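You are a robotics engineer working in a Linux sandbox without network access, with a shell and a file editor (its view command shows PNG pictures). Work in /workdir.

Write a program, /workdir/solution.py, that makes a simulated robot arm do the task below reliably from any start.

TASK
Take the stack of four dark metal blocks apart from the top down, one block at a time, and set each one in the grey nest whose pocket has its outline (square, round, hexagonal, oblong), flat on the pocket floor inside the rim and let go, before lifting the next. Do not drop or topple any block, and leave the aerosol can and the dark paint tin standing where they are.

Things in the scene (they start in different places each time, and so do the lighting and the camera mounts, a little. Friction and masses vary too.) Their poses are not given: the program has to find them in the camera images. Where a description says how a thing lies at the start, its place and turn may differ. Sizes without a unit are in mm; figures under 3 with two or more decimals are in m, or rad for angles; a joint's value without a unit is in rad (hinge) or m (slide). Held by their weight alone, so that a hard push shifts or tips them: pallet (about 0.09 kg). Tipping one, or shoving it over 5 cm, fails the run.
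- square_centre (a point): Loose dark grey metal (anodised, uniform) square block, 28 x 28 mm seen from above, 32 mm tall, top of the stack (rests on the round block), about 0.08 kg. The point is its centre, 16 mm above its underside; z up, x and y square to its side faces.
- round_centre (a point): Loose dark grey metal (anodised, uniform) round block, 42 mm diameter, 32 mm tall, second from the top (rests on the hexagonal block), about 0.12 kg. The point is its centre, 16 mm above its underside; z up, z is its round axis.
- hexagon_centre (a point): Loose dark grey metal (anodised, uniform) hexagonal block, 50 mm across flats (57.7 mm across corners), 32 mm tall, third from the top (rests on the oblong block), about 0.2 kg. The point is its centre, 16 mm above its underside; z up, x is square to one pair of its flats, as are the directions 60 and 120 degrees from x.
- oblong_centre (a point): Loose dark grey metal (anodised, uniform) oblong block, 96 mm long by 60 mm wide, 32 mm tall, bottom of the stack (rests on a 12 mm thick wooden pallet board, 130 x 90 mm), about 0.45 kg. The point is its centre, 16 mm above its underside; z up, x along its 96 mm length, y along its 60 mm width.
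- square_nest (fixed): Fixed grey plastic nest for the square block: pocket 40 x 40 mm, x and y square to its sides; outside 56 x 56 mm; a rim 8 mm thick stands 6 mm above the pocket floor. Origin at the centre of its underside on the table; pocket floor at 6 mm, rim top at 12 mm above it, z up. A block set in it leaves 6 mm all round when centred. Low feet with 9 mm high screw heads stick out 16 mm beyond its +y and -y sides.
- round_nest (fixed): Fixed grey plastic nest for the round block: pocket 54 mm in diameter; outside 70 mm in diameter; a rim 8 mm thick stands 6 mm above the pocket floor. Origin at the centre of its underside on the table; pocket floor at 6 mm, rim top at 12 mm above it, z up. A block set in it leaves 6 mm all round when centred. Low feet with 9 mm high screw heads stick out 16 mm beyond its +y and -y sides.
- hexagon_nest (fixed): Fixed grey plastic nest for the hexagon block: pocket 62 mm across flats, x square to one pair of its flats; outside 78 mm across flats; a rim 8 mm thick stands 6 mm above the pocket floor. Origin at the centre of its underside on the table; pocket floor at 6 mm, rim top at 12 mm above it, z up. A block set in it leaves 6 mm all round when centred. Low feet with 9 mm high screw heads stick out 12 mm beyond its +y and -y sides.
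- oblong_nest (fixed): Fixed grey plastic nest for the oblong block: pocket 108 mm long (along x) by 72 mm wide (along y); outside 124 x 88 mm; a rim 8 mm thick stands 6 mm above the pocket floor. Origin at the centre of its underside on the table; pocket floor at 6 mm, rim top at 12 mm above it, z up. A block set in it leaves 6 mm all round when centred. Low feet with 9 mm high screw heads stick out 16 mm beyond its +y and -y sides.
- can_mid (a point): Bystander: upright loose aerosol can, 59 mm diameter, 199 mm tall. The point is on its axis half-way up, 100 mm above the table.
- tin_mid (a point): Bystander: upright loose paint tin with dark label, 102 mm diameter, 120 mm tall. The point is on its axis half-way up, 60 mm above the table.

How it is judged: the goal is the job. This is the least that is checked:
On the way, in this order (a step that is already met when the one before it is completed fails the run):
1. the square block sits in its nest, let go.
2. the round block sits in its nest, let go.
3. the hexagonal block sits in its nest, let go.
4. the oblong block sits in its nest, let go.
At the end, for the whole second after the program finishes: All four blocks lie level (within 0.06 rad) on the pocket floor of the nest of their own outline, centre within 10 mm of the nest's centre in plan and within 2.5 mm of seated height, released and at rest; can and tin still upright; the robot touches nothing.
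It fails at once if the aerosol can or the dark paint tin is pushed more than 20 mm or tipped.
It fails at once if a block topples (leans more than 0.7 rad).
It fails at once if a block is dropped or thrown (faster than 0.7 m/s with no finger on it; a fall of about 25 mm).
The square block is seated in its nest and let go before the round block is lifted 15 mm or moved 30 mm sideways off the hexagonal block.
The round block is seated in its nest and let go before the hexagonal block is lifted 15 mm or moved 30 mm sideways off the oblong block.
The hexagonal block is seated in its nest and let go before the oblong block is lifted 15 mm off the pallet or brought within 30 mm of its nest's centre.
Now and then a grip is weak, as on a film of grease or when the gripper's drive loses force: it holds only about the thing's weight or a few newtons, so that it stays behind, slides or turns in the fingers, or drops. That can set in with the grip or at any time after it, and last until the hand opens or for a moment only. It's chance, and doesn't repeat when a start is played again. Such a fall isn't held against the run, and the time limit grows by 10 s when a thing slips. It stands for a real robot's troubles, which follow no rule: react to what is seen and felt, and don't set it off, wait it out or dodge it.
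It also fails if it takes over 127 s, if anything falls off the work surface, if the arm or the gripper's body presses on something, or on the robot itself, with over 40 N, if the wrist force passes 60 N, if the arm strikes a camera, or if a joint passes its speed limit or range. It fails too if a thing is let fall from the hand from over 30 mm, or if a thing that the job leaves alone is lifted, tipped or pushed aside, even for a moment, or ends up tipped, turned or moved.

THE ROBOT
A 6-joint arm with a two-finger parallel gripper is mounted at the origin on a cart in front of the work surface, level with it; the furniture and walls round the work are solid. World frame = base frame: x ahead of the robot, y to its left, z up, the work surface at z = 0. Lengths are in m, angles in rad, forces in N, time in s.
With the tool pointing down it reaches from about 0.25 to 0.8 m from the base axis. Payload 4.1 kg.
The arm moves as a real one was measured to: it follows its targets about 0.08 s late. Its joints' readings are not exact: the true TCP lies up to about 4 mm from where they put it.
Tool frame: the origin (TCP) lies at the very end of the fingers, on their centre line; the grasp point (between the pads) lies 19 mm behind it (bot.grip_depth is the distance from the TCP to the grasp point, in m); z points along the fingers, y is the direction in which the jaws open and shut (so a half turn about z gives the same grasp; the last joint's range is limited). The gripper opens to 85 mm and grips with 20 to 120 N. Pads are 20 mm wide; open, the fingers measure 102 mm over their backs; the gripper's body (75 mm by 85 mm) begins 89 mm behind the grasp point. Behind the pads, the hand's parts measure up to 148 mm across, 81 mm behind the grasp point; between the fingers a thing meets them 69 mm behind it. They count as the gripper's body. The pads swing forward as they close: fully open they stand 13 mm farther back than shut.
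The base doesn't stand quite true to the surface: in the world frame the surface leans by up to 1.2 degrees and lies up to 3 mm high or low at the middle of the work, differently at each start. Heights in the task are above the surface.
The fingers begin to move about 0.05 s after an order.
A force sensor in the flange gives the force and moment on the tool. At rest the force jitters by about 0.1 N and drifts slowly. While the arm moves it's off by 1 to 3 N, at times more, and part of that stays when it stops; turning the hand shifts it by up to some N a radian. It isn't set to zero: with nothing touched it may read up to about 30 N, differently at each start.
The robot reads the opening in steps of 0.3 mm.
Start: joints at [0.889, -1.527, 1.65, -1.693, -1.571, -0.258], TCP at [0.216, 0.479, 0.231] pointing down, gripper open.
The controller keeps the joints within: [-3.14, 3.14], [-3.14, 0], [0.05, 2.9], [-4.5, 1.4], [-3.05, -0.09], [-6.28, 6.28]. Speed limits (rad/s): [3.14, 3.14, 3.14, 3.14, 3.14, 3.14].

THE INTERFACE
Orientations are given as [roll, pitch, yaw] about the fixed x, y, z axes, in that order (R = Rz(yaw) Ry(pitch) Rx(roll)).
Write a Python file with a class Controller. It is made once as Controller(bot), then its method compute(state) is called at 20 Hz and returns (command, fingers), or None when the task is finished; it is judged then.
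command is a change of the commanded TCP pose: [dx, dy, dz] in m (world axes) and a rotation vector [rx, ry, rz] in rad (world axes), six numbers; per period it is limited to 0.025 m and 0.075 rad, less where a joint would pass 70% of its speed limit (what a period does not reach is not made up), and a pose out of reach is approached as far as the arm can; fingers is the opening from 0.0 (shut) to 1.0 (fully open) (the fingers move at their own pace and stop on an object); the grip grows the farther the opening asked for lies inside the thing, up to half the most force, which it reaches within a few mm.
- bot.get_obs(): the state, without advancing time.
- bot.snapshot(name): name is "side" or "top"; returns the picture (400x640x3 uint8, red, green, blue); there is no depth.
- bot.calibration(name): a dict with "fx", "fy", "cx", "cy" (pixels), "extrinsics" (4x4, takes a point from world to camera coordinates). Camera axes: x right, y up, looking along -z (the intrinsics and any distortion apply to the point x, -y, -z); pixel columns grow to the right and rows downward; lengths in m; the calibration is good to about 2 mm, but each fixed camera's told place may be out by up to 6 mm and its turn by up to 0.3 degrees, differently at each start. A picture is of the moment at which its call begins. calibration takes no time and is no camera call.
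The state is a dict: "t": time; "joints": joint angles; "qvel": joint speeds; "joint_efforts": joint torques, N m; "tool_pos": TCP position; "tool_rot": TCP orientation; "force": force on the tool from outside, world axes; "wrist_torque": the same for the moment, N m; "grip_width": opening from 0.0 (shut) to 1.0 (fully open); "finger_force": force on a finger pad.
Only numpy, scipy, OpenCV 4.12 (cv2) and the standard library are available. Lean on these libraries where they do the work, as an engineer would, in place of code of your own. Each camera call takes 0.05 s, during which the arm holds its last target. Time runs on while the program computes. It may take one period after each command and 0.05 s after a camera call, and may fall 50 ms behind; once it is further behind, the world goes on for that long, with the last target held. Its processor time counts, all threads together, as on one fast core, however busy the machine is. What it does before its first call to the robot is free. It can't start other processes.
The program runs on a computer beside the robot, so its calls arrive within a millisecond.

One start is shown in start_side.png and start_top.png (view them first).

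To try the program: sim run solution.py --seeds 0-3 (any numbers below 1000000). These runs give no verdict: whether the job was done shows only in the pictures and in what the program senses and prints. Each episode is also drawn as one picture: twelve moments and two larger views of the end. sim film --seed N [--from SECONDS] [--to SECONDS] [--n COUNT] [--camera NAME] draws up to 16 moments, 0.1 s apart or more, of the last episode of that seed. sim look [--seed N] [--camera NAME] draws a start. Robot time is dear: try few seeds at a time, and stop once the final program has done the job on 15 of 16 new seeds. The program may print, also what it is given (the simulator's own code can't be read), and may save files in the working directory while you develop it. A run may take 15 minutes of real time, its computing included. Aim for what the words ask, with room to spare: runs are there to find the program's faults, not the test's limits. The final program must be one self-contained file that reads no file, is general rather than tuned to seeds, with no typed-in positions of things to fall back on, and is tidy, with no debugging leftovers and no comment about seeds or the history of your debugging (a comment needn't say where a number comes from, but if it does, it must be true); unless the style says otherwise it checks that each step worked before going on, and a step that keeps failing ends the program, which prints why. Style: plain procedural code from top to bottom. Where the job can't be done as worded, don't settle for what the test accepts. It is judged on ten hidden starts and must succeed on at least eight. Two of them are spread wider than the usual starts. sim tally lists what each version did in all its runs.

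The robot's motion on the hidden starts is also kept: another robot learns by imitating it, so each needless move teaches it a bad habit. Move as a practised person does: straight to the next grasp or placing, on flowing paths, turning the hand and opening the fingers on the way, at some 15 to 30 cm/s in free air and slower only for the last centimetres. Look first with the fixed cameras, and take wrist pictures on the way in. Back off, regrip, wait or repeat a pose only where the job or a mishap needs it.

View /workdir/start_side.png

View /workdir/start_top.png

```bash
cd /workdir; ls -la; sim --help; sim run --help; sim look --help; nproc; python3 -c "import cv2,scipy,numpy;print(cv2.__version__,scipy.__version__,numpy.__version__)"
```

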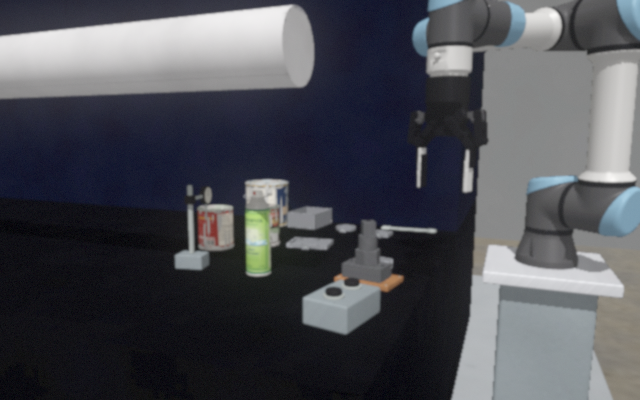

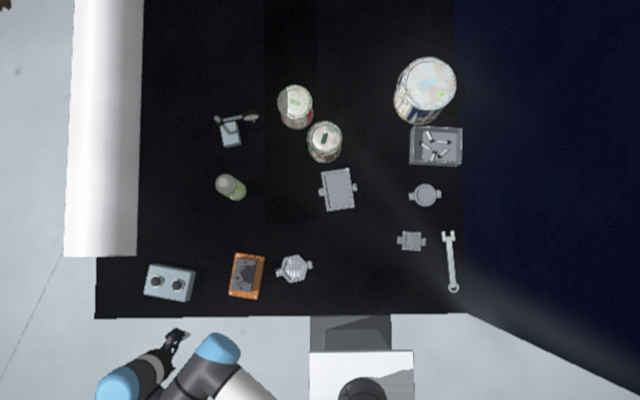

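```text
total 720
drwxr-xr-x  3 agent agent   4096 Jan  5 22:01 .
drwxr-xr-x 23 root  root    4096 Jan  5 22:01 ..
drwxr-xr-x  2 agent agent   4096 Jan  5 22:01 pics
-rw-r--r--  1 agent agent 344564 Jan  1  1970 start_side.png
-rw-r--r--  1 agent agent 374681 Jan  1  1970 start_top.png
usage: sim [-h] {run,look,film,tally} ...

positional arguments:
  {run,look,film,tally}

options:
  -h, --help            show this help message and exit
usage: sim run [-h] [--seeds SEEDS] [--film] program

positional arguments:
  program

options:
  -h, --help     show this help message and exit
  --seeds SEEDS
  --film
usage: sim look [-h] [--seed SEED] [--camera CAMERA]

options:
  -h, --help       show this help message and exit
  --seed SEED
  --camera CAMERA
4
4.12.0 1.16.1 2.3.5
```

```bash
cd /workdir; mkdir -p data; cat > cap.py <<'E'
import numpy as np, pickle, time, os
class Controller:
    def __init__(s,bot):
        s.bot=bot
    def compute(s,st):
        b=s.bot
        d={'st':st,'cal':{n:b.calibration(n) for n in('top','side')},'im':{n:[b.snapshot(n) for i in range(4)] for n in('top','side')}}
        fn='data/c_%d.pkl'%time.time_ns()
        pickle.dump(d,open('/workdir/'+fn,'wb'))
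        print(fn,st,d['cal'],b.grip_depth,[a for a in dir(b) if a[0]!='_'])
        return None
E
time sim run cap.py --seeds 0-1; time sim look --seed 2; ls pics data; sim tally
```

```text
seed 0: ran (1.7 s)
  peaks (forces smoothed over 0.04 s; joint_speed as a share of its limit): {'wrist_N': 0.03, 'joint_speed': 0.0}
  printed:
    data/c_1799186750271392657.pkl {'t': 0.0, 'joints': array([ 0.888876, -1.527108,  1.649652, -1.693188, -1.5708  , -0.258168]), 'qvel': array([ 5.96086749e-04, -4.17429265e-04, -3.47482995e-04, -1.04779630e-03,
           -2.23636873e-04, -8.74264388e-05]), 'joint_efforts': array([-2.50580507e-02, -2.50879630e+01, -2.29035310e+01, -2.53586897e+00,
           -2.34831165e-02,  1.51150340e-02]), 'tool_pos': array([0.21588506, 0.47852032, 0.23113613]), 'tool_rot': array([-3.14155731e+00,  1.48216387e-04,  1.14704400e+00]), 'force': array([  6.12489667,  11.78001504, -19.73203255]), 'wrist_torque': array([ 0.28261356, -0.35656557, -0.124032  ]), 'finger_force': 0.0, 'grip_width': 0.9985948477751755} {'top': {'fx': 455.16738432837946, 'fy': 455.16738432837946, 'cx': 326.3741946386456, 'cy': 199.06587629259656, 'extrinsics': array([[ 0.00266608, -0.99995294, -0.00932788,  0.12062681],
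           [ 0.99543803,  0.00176418,  0.09539399, -0.61070095],
           [-0.09537305, -0.00953966,  0.99539589, -1.35694789],
           [ 0.        ,  0.        ,  0.        ,  1.        ]])}, 'side': {'fx': 475.0482052714585, 'fy': 475.0482052714585, 'cx': 319.16457856540893, 'cy': 208.8027779509828, 'extrinsics': array([[-0.93617343, -0.35107133, -0.01811698,  0.58249852],
           [ 0.03777274, -0.15169586,  0.98770521, -0.10511629],
           [-0.34950325,  0.92397905,  0.15527456, -1.26441885],
           [ 0.        ,  0.        ,  0.        ,  1.        ]])}} 0.0188 ['MotionError', 'calibration', 'get_obs', 'grip_depth', 'snapshot']
seed 1: ran (1.7 s)
  peaks (forces smoothed over 0.04 s; joint_speed as a share of its limit): {'wrist_N': 0.03, 'joint_speed': 0.0}
  printed:
    data/c_1799186750300515629.pkl {'t': 0.0, 'joints': array([ 0.8889  , -1.527084,  1.649604, -1.693224, -1.570788, -0.258084]), 'qvel': array([-0.00026417,  0.00027819, -0.00153726,  0.00075266,  0.00111683,
            0.00090515]), 'joint_efforts': array([-4.58783967e-01, -2.43323827e+01, -2.29671320e+01, -2.56330287e+00,
            9.86221027e-03,  3.50558763e-02]), 'tool_pos': array([0.21588951, 0.47855101, 0.23115102]), 'tool_rot': array([-3.14156104e+00,  8.71437674e-05,  1.14698400e+00]), 'force': array([  1.75643945, -11.22455413,  -5.08801824]), 'wrist_torque': array([-0.11191257,  0.0531429 , -0.14003491]), 'finger_force': 0.0, 'grip_width': 0.9985948477751755} {'top': {'fx': 455.16738432837946, 'fy': 455.16738432837946, 'cx': 326.3741946386456, 'cy': 199.06587629259656, 'extrinsics': array([[-0.0191722 , -0.99979394,  0.0066705 ,  0.11550479],
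           [ 0.99832139, -0.01877842,  0.05478841, -0.57464533],
           [-0.05465186,  0.00770972,  0.99847571, -1.37573644],
           [ 0.        ,  0.        ,  0.        ,  1.        ]])}, 'side': {'fx': 475.0482052714585, 'fy': 475.0482052714585, 'cx': 319.16457856540893, 'cy': 208.8027779509828, 'extrinsics': array([[-0.94228968, -0.33469314,  0.00840549,  0.5769761 ],
           [ 0.06515361, -0.15869068,  0.98517627, -0.1103056 ],
           [-0.32839786,  0.92886908,  0.17133906, -1.28109208],
           [ 0.        ,  0.        ,  0.        ,  1.        ]])}} 0.0188 ['MotionError', 'calibration', 'get_obs', 'grip_depth', 'snapshot']
2 run
picture: /workdir/pics/look_1.png
data:
c_1799186750271392657.pkl
c_1799186750300515629.pkl

pics:
look_1.png
version 1, cap.py: 2 runs, on seeds 0-1; peak wrist force 0 N, highest fall 0 mm, largest shift of a thing to be left alone 0 mm
The program as it stands hasn't run.

real	0m7.376s
user	0m0.017s
sys	0m0.017s

real	0m2.091s
user	0m0.030s
sys	0m0.004s
```

View /workdir/pics/look_1.png

```bash
cd /workdir; python3 -c "
import cv2;print(cv2.imread('pics/look_1.png').shape)"
cat > v.py <<'E'
import pickle,glob,cv2,numpy as np
fs=sorted(glob.glob('data/*.pkl'))
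d=pickle.load(open(fs[0],'rb'))
t=np.array(d['im']['top'],float);s=np.array(d['im']['side'],float)
print(t.std(0).mean(),s.std(0).mean())
a=cv2.resize(t[0][150:320,210:470].astype('uint8'),None,fx=5,fy=5,interpolation=cv2.INTER_CUBIC)
b=cv2.resize(s[0][190:300,200:460].astype('uint8'),None,fx=5,fy=5,interpolation=cv2.INTER_CUBIC)
cv2.imwrite('z.png',np.vstack([a,b])[...,::-1])
E
python3 v.py
```

View /workdir/z.png

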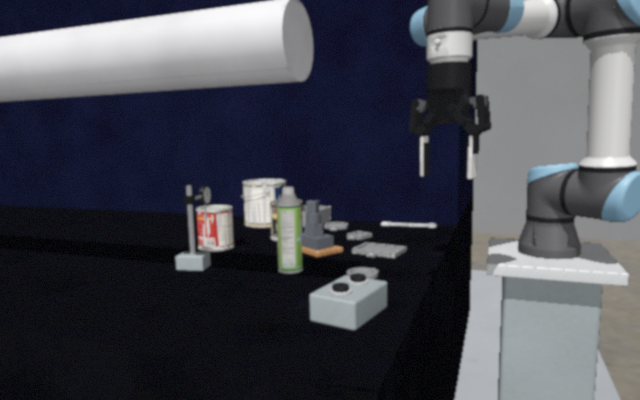

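```text
(400, 640, 3)
1.6578494932967511 1.2429540605213998
```

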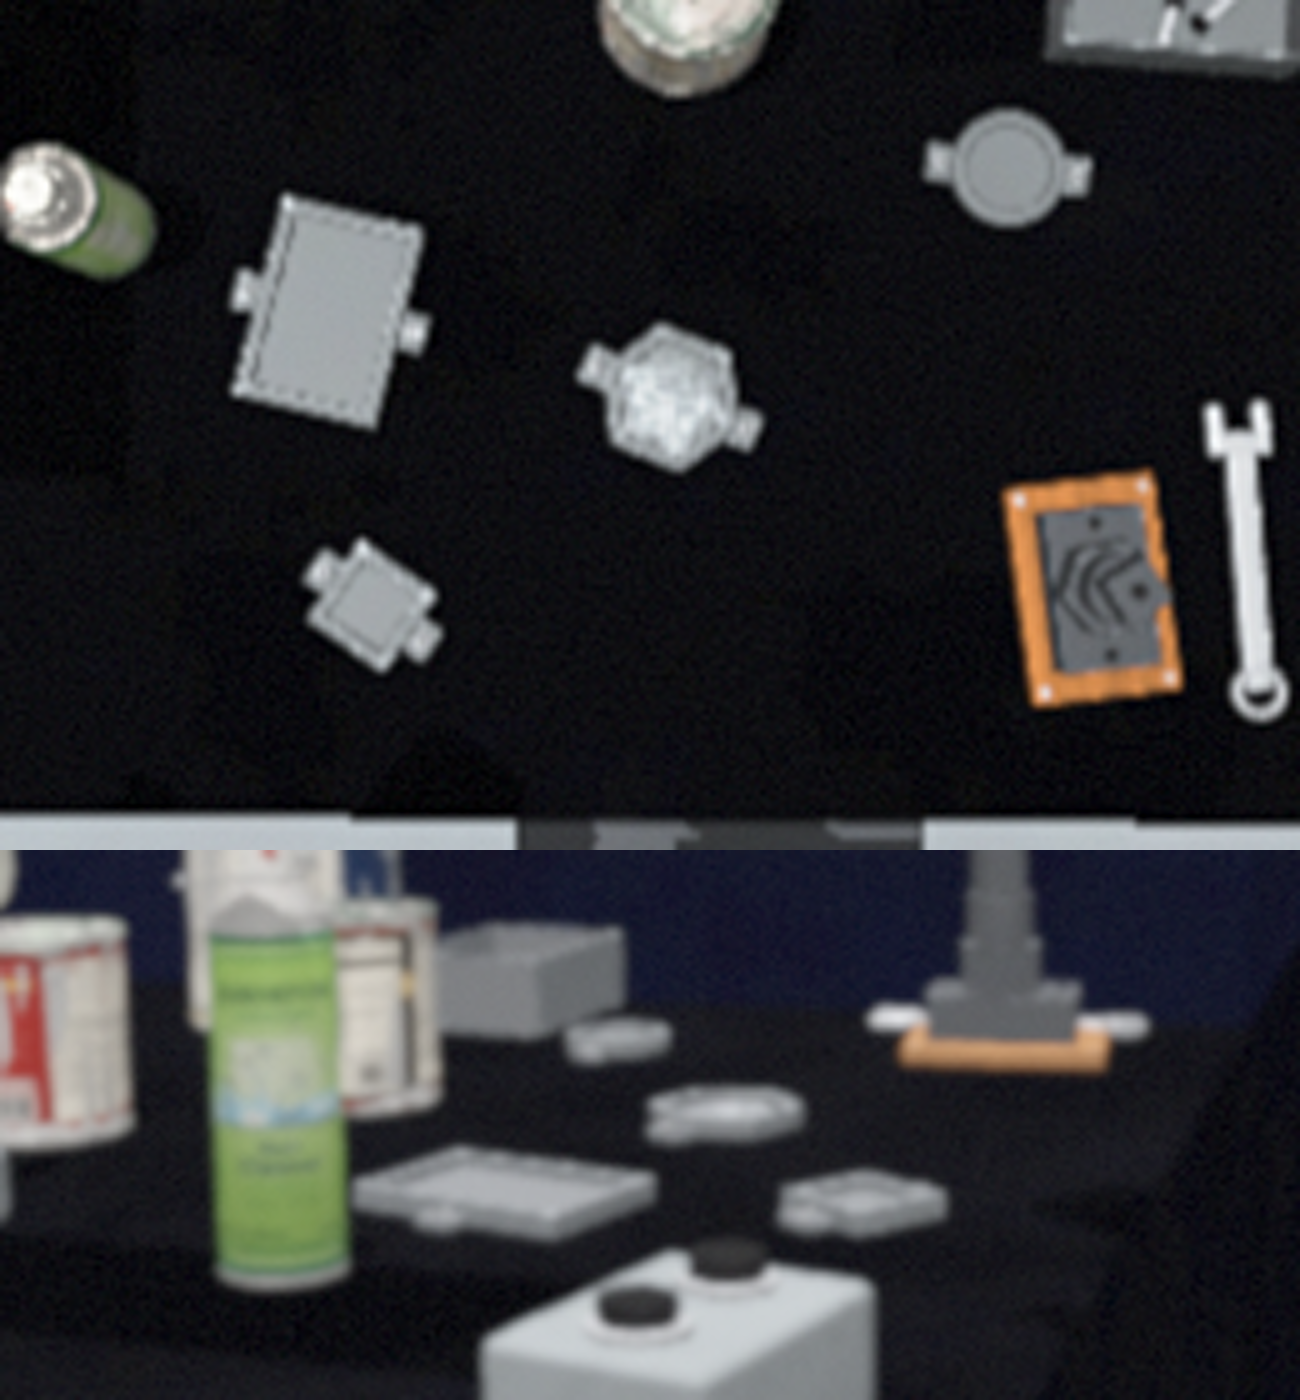

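```bash
cd /workdir; for s in $(seq 2 13); do sim look --seed $s --camera top; done >/dev/null; ls pics; python3 -c "
import cv2,numpy as np
I=[cv2.imread('pics/look_%d.png'%i)[40:360,100:520] for i in range(2,14)]
cv2.imwrite('z.png',np.vstack([np.hstack(I[i:i+4]) for i in (0,4,8)]))"
```

View /workdir/z.png

```text
look_1.png
look_10.png
look_11.png
look_12.png
look_13.png
look_2.png
look_3.png
look_4.png
look_5.png
look_6.png
look_7.png
look_8.png
look_9.png
```

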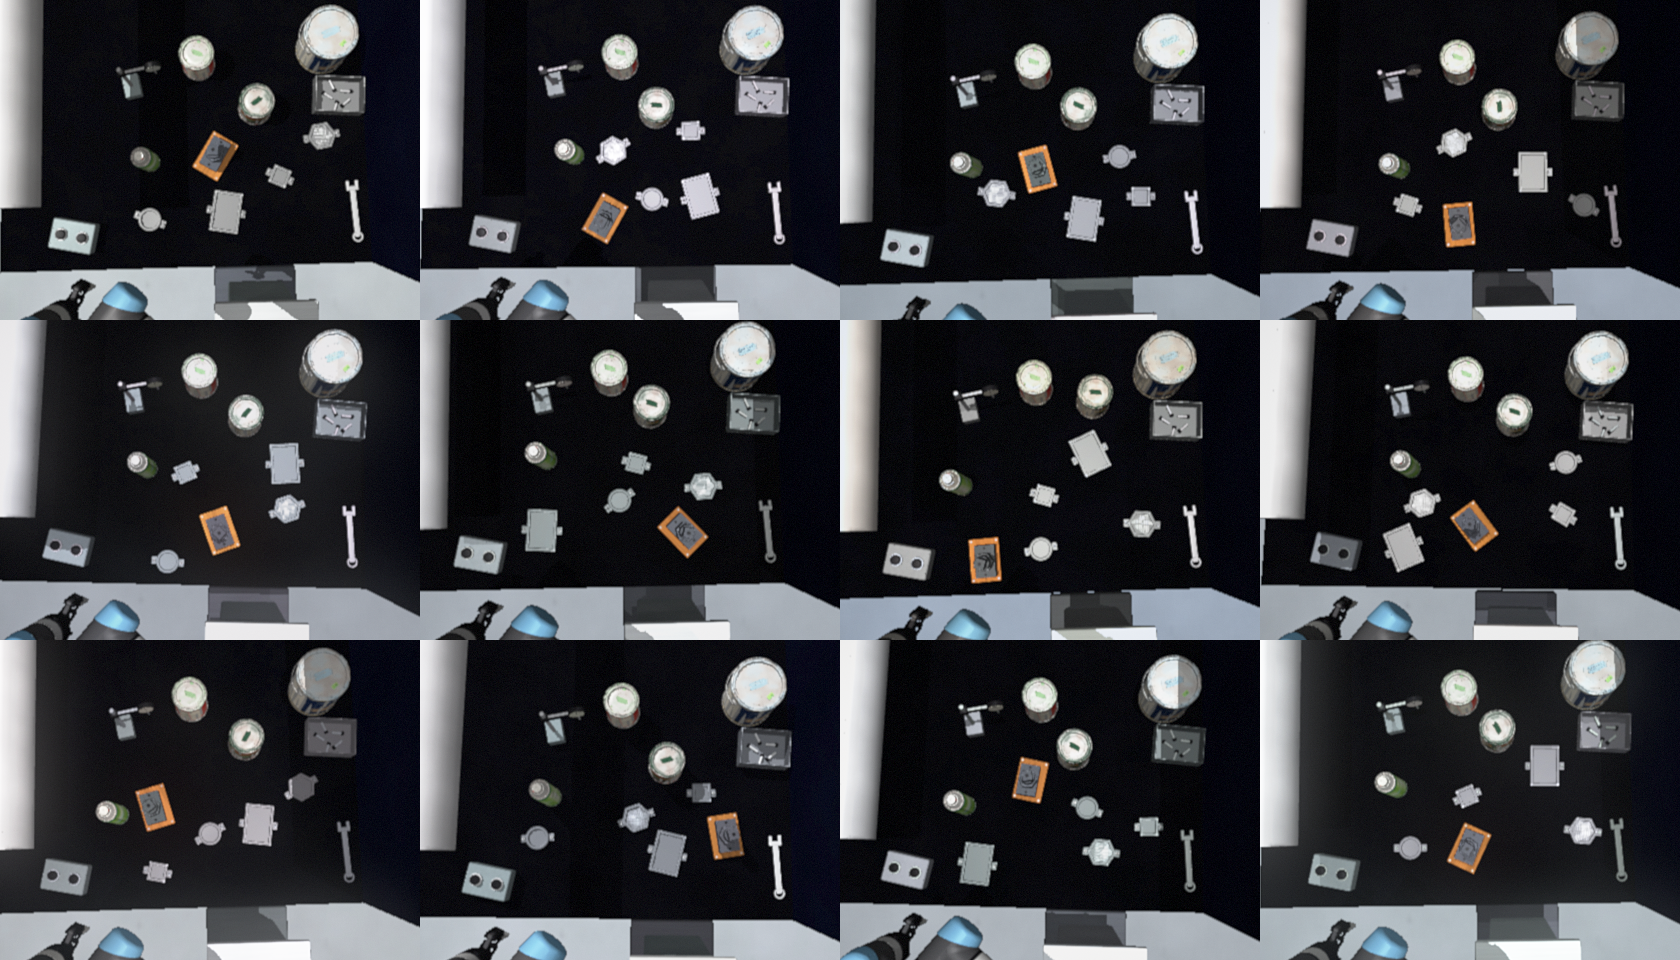

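```bash
cd /workdir; mv data/c_1799186750271392657.pkl data/s000.pkl; mv data/c_*.pkl data/s001.pkl
sed -i "s/print(fn,.*/print(fn)/; s/range(4)/range(3)/" cap.py
sim run cap.py --seeds 2-19 > o.txt; python3 - <<'E'
import re,os
t=open('o.txt').read()
for s,f in re.findall(r'seed (\d+):.*?(data/c_\d+.pkl)',t,re.S): os.rename(f,'data/s%03d.pkl'%int(s))
E
cat > v.py <<'E'
import pickle,glob,cv2,numpy as np
T=[];S=[]
def proj(c,p):
    q=c['extrinsics']@np.r_[p,1]; return c['cx']+c['fx']*q[0]/-q[2],c['cy']+c['fy']*q[1]/q[2]
def back(c,u,v,z):
    E=np.linalg.inv(c['extrinsics']);d=E[:3,:3]@[(u-c['cx'])/c['fx'],-(v-c['cy'])/c['fy'],-1];return E[:3,3]+d*(z-E[2,3])/d[2]
for f in sorted(glob.glob('data/s*.pkl')):
    d=pickle.load(open(f,'rb'))
    t=np.mean(d['im']['top'],0).astype('uint8');s=np.mean(d['im']['side'],0).astype('uint8')
    h=cv2.cvtColor(t,cv2.COLOR_RGB2HSV);m=cv2.inRange(h,(5,100,60),(22,255,255))
    n,l,st,c=cv2.connectedComponentsWithStats(m);i=1+st[1:,4].argmax();u,v=(st[i,:2]+st[i,2:4]/2).astype(int)
    p=back(d['cal']['top'],u,v,.012);print(f,p.round(3),np.linalg.inv(d['cal']['top']['extrinsics'])[:3,3].round(3),np.linalg.inv(d['cal']['side']['extrinsics'])[:3,3].round(3))
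    T.append(cv2.resize(t[v-32:v+32,u-32:u+32],None,fx=6,fy=6,interpolation=cv2.INTER_CUBIC))
    u,v=np.int32(proj(d['cal']['side'],p+[0,0,.06]))
    S.append(cv2.resize(s[v-48:v+48,u-48:u+48],None,fx=4,fy=4,interpolation=cv2.INTER_CUBIC))
g=lambda I:cv2.convertScaleAbs(np.vstack([np.hstack(I[i:i+5]) for i in range(0,20,5)])[...,::-1],alpha=1.4)
cv2.imwrite('z.png',g(T));cv2.imwrite('z2.png',g(S))
E
python3 v.py
```

View /workdir/z.png

View /workdir/z2.png

```text
data/s000.pkl [ 0.402 -0.187  0.012] [0.478 0.109 1.41 ] [0.107 1.357 0.311]
data/s001.pkl [ 0.525 -0.071  0.012] [0.501 0.115 1.404] [0.13  1.366 0.323]
data/s002.pkl [0.607 0.145 0.012] [0.459 0.086 1.43 ] [0.129 1.356 0.327]
data/s003.pkl [0.41  0.239 0.012] [0.451 0.098 1.422] [0.101 1.356 0.304]
data/s004.pkl [0.589 0.188 0.012] [0.496 0.117 1.404] [0.118 1.368 0.322]
data/s005.pkl [0.402 0.195 0.012] [0.455 0.088 1.428] [0.136 1.35  0.324]
data/s006.pkl [0.431 0.116 0.012] [0.482 0.088 1.434] [0.115 1.354 0.332]
data/s007.pkl [ 0.424 -0.024  0.012] [0.466 0.1   1.4  ] [0.106 1.336 0.305]
data/s008.pkl [0.364 0.353 0.012] [0.463 0.121 1.422] [0.138 1.369 0.312]
data/s009.pkl [0.458 0.163 0.012] [0.471 0.118 1.428] [0.13  1.343 0.298]
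data/s010.pkl [0.576 0.312 0.012] [0.486 0.098 1.436] [0.126 1.378 0.311]
data/s011.pkl [ 0.503 -0.128  0.012] [0.444 0.12  1.397] [0.11  1.359 0.284]
data/s012.pkl [0.658 0.22  0.012] [0.44  0.118 1.432] [0.126 1.352 0.297]
data/s013.pkl [0.437 0.174 0.012] [0.494 0.09  1.411] [0.138 1.341 0.311]
data/s014.pkl [ 0.573 -0.085  0.012] [0.441 0.118 1.399] [0.137 1.377 0.284]
data/s015.pkl [0.695 0.008 0.012] [0.453 0.075 1.397] [0.139 1.339 0.326]
data/s016.pkl [ 0.555 -0.133  0.012] [0.456 0.119 1.435] [0.142 1.354 0.306]
data/s017.pkl [ 0.634 -0.082  0.012] [0.469 0.098 1.399] [0.116 1.335 0.331]
data/s018.pkl [ 0.69  -0.042  0.012] [0.425 0.096 1.425] [0.107 1.357 0.326]
data/s019.pkl [0.447 0.288 0.012] [0.443 0.089 1.427] [0.112 1.371 0.305]
```

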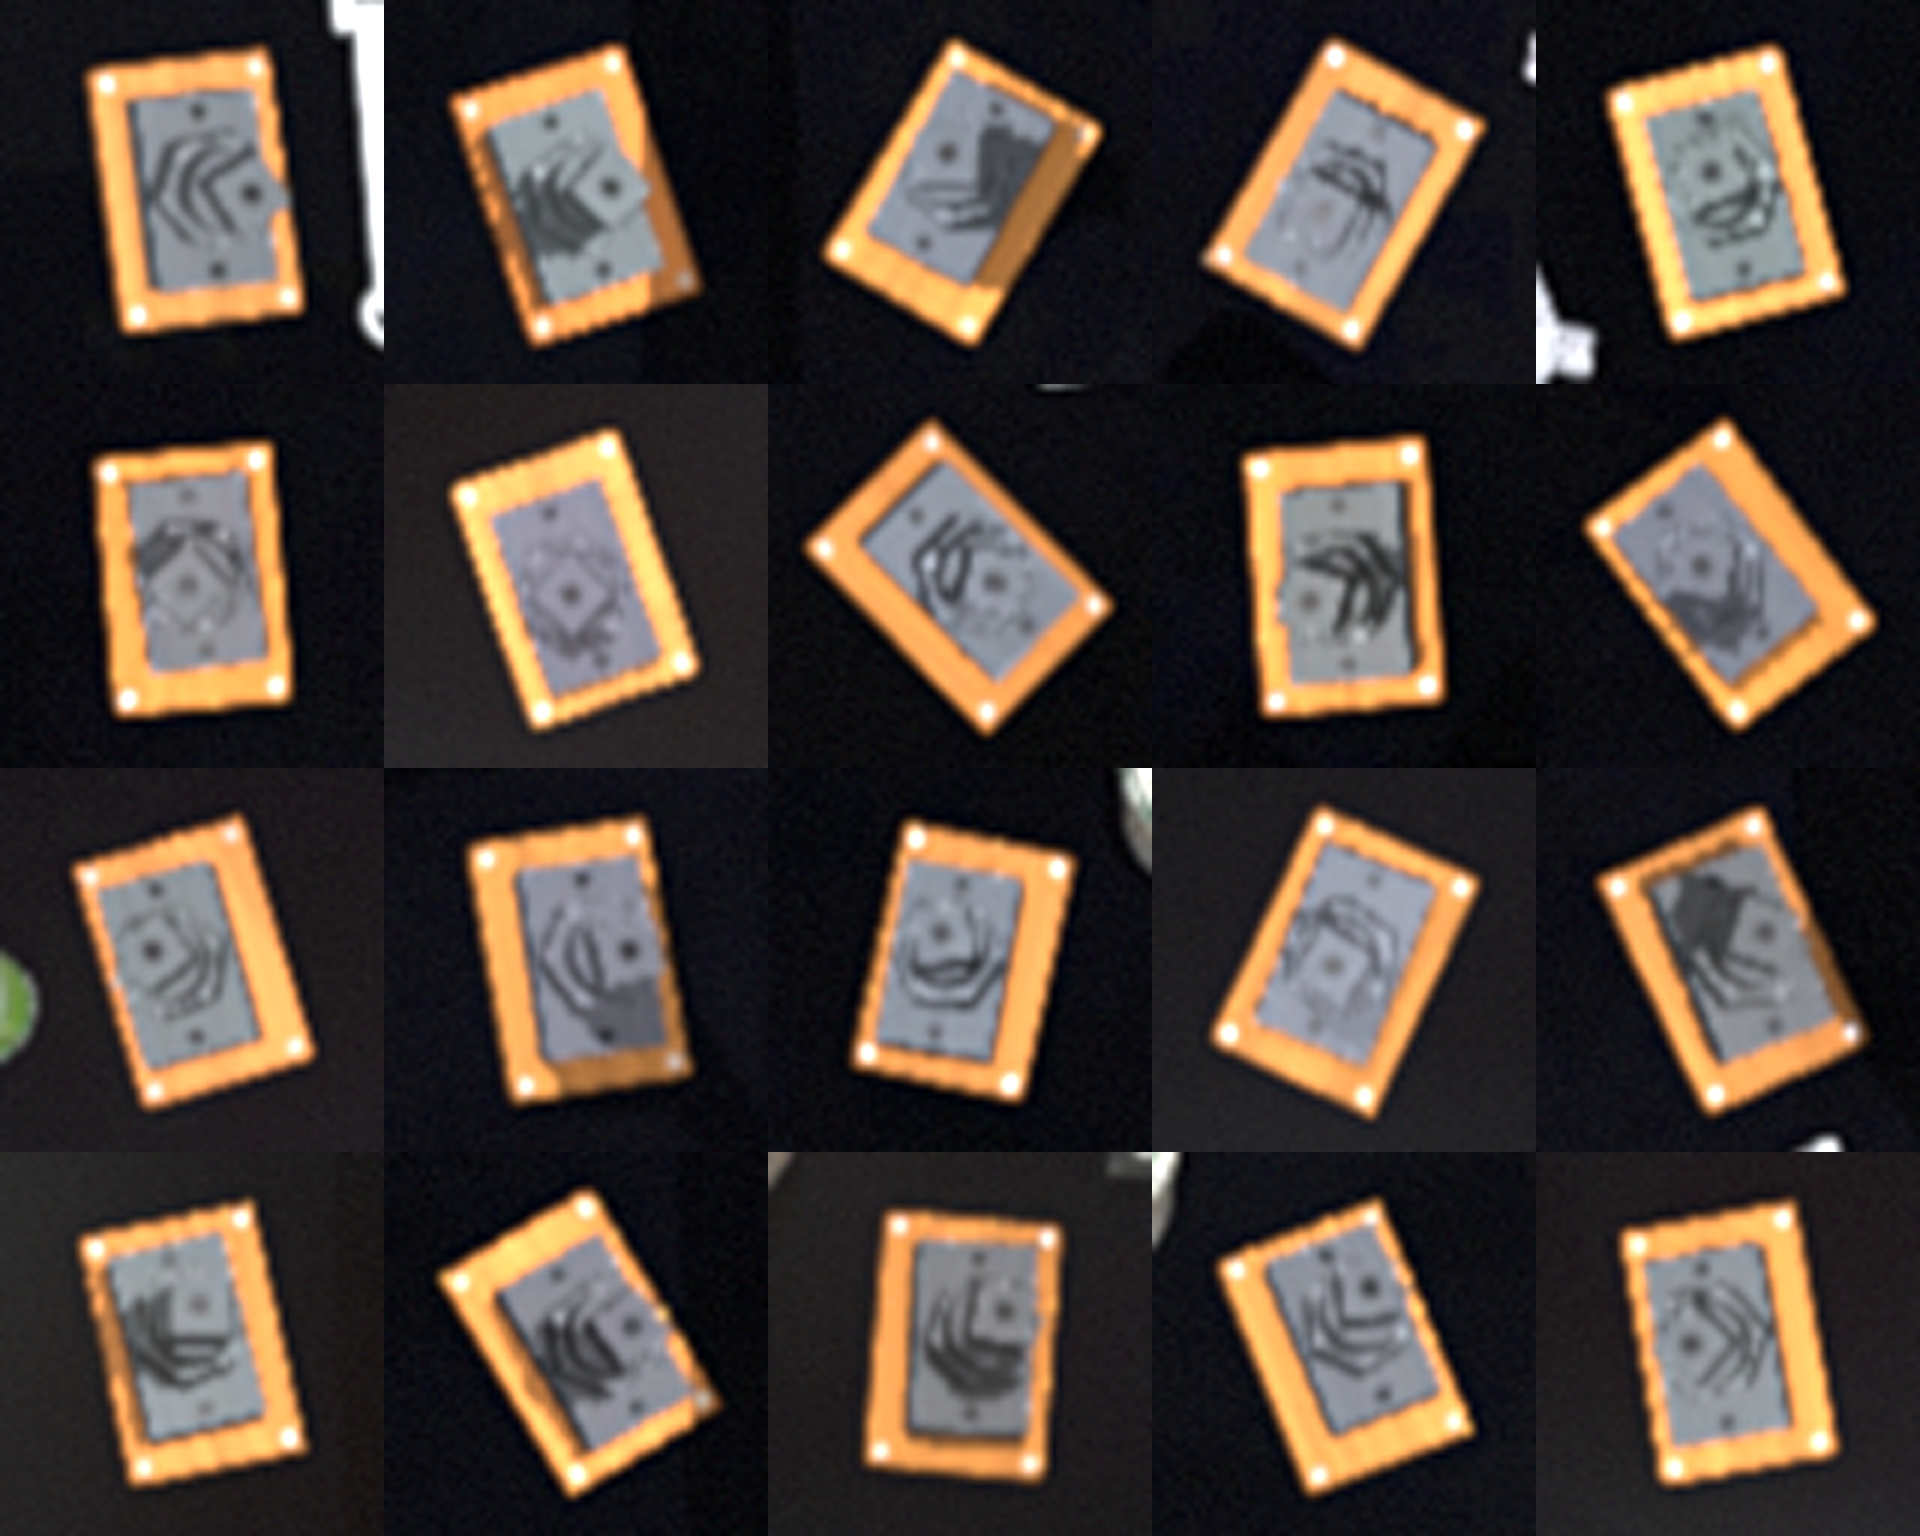

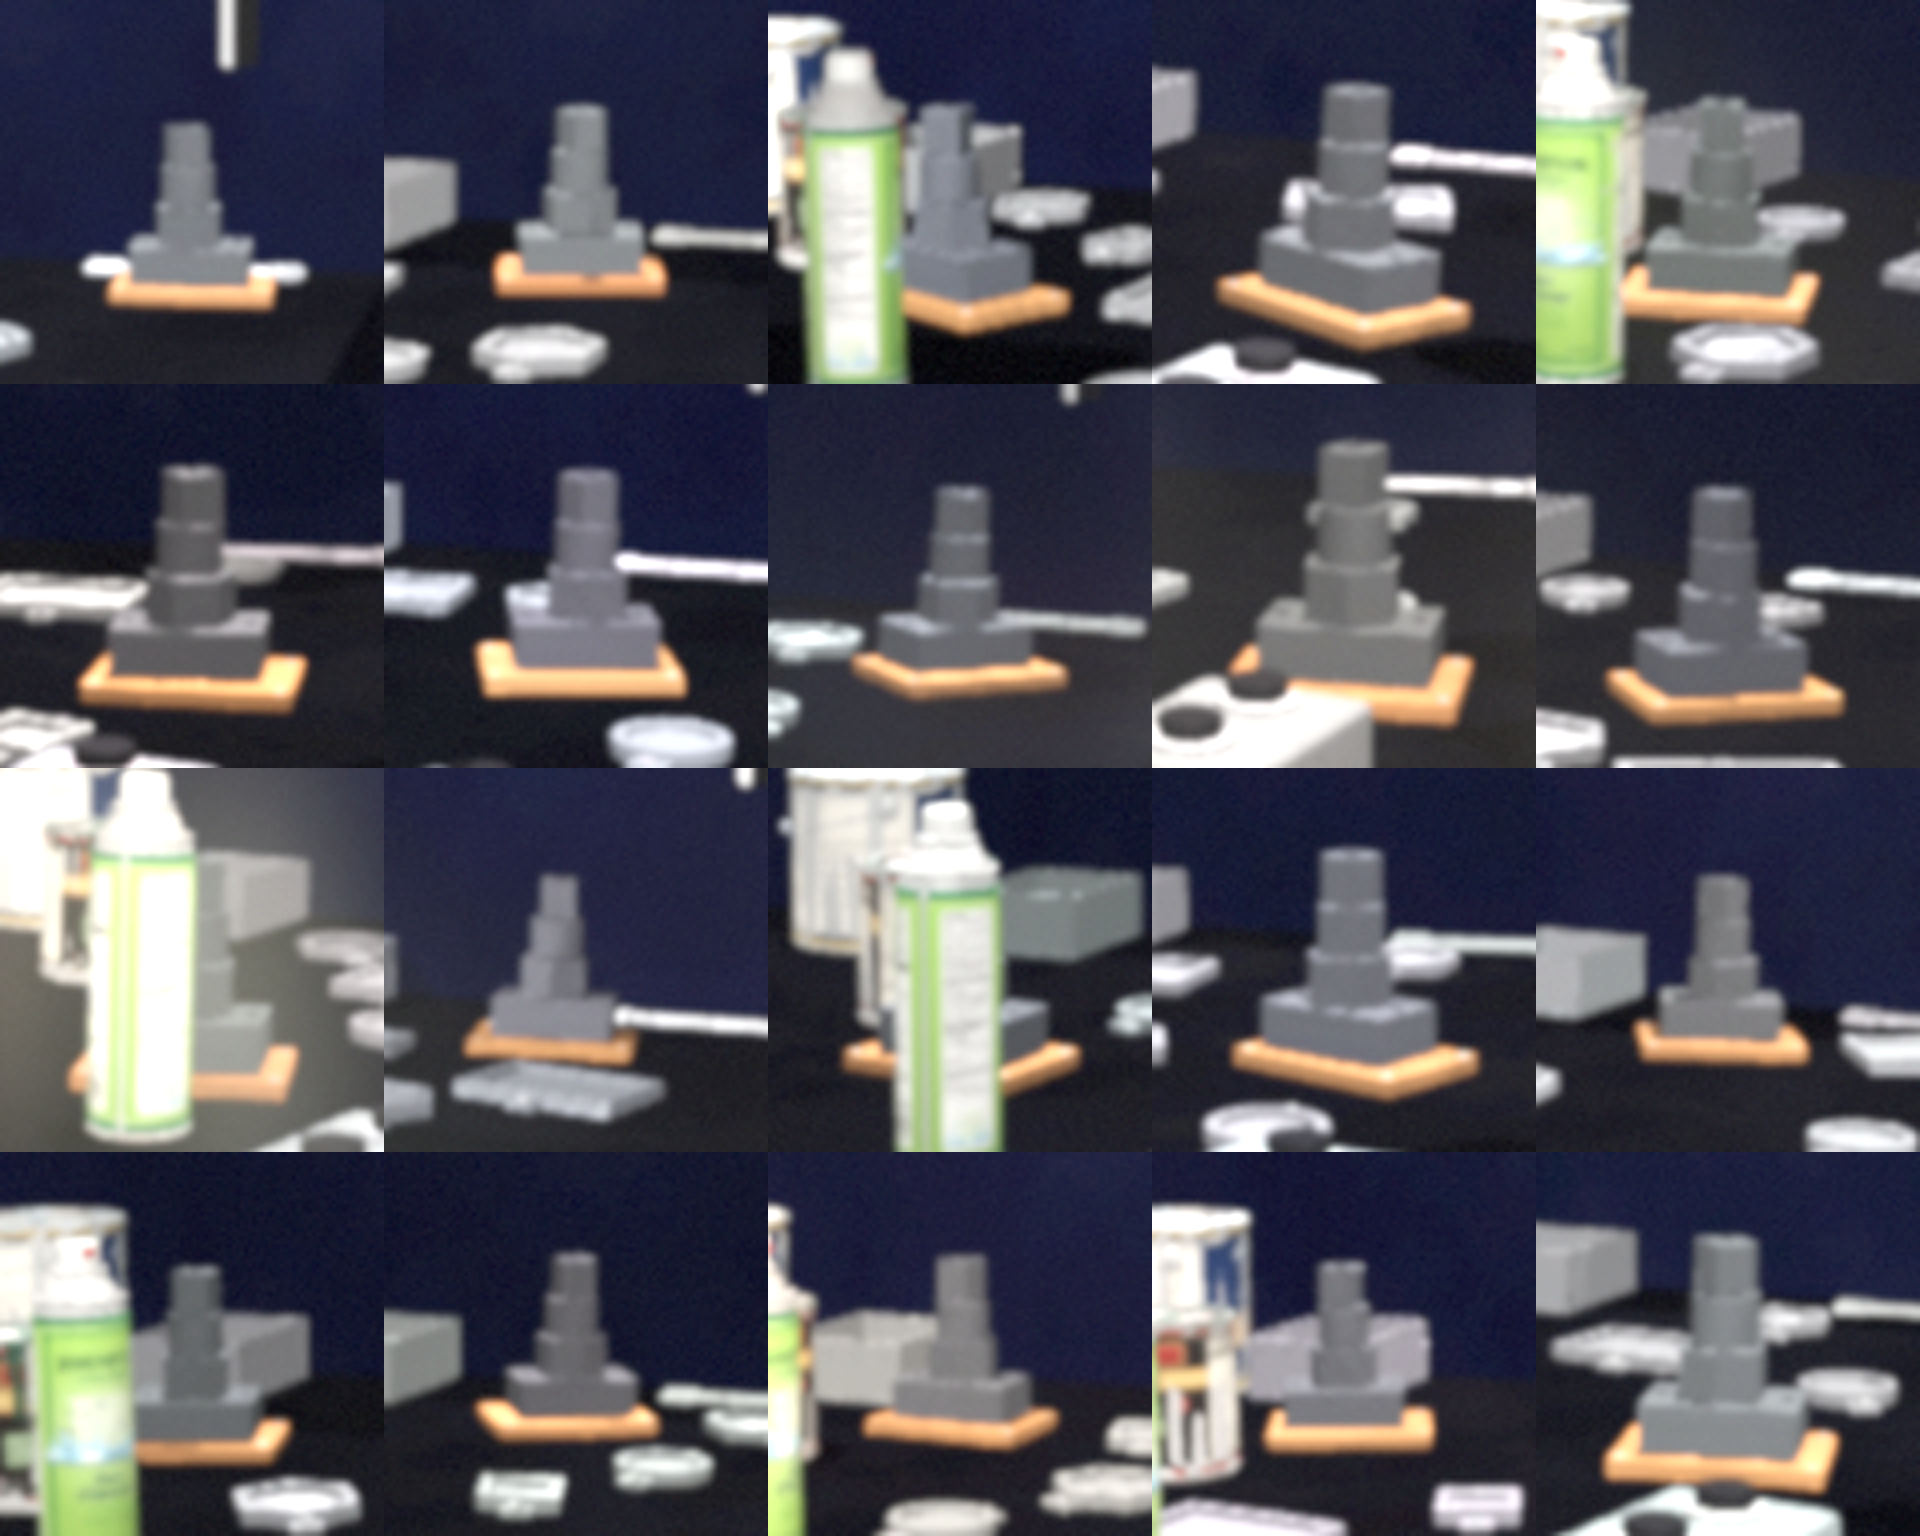

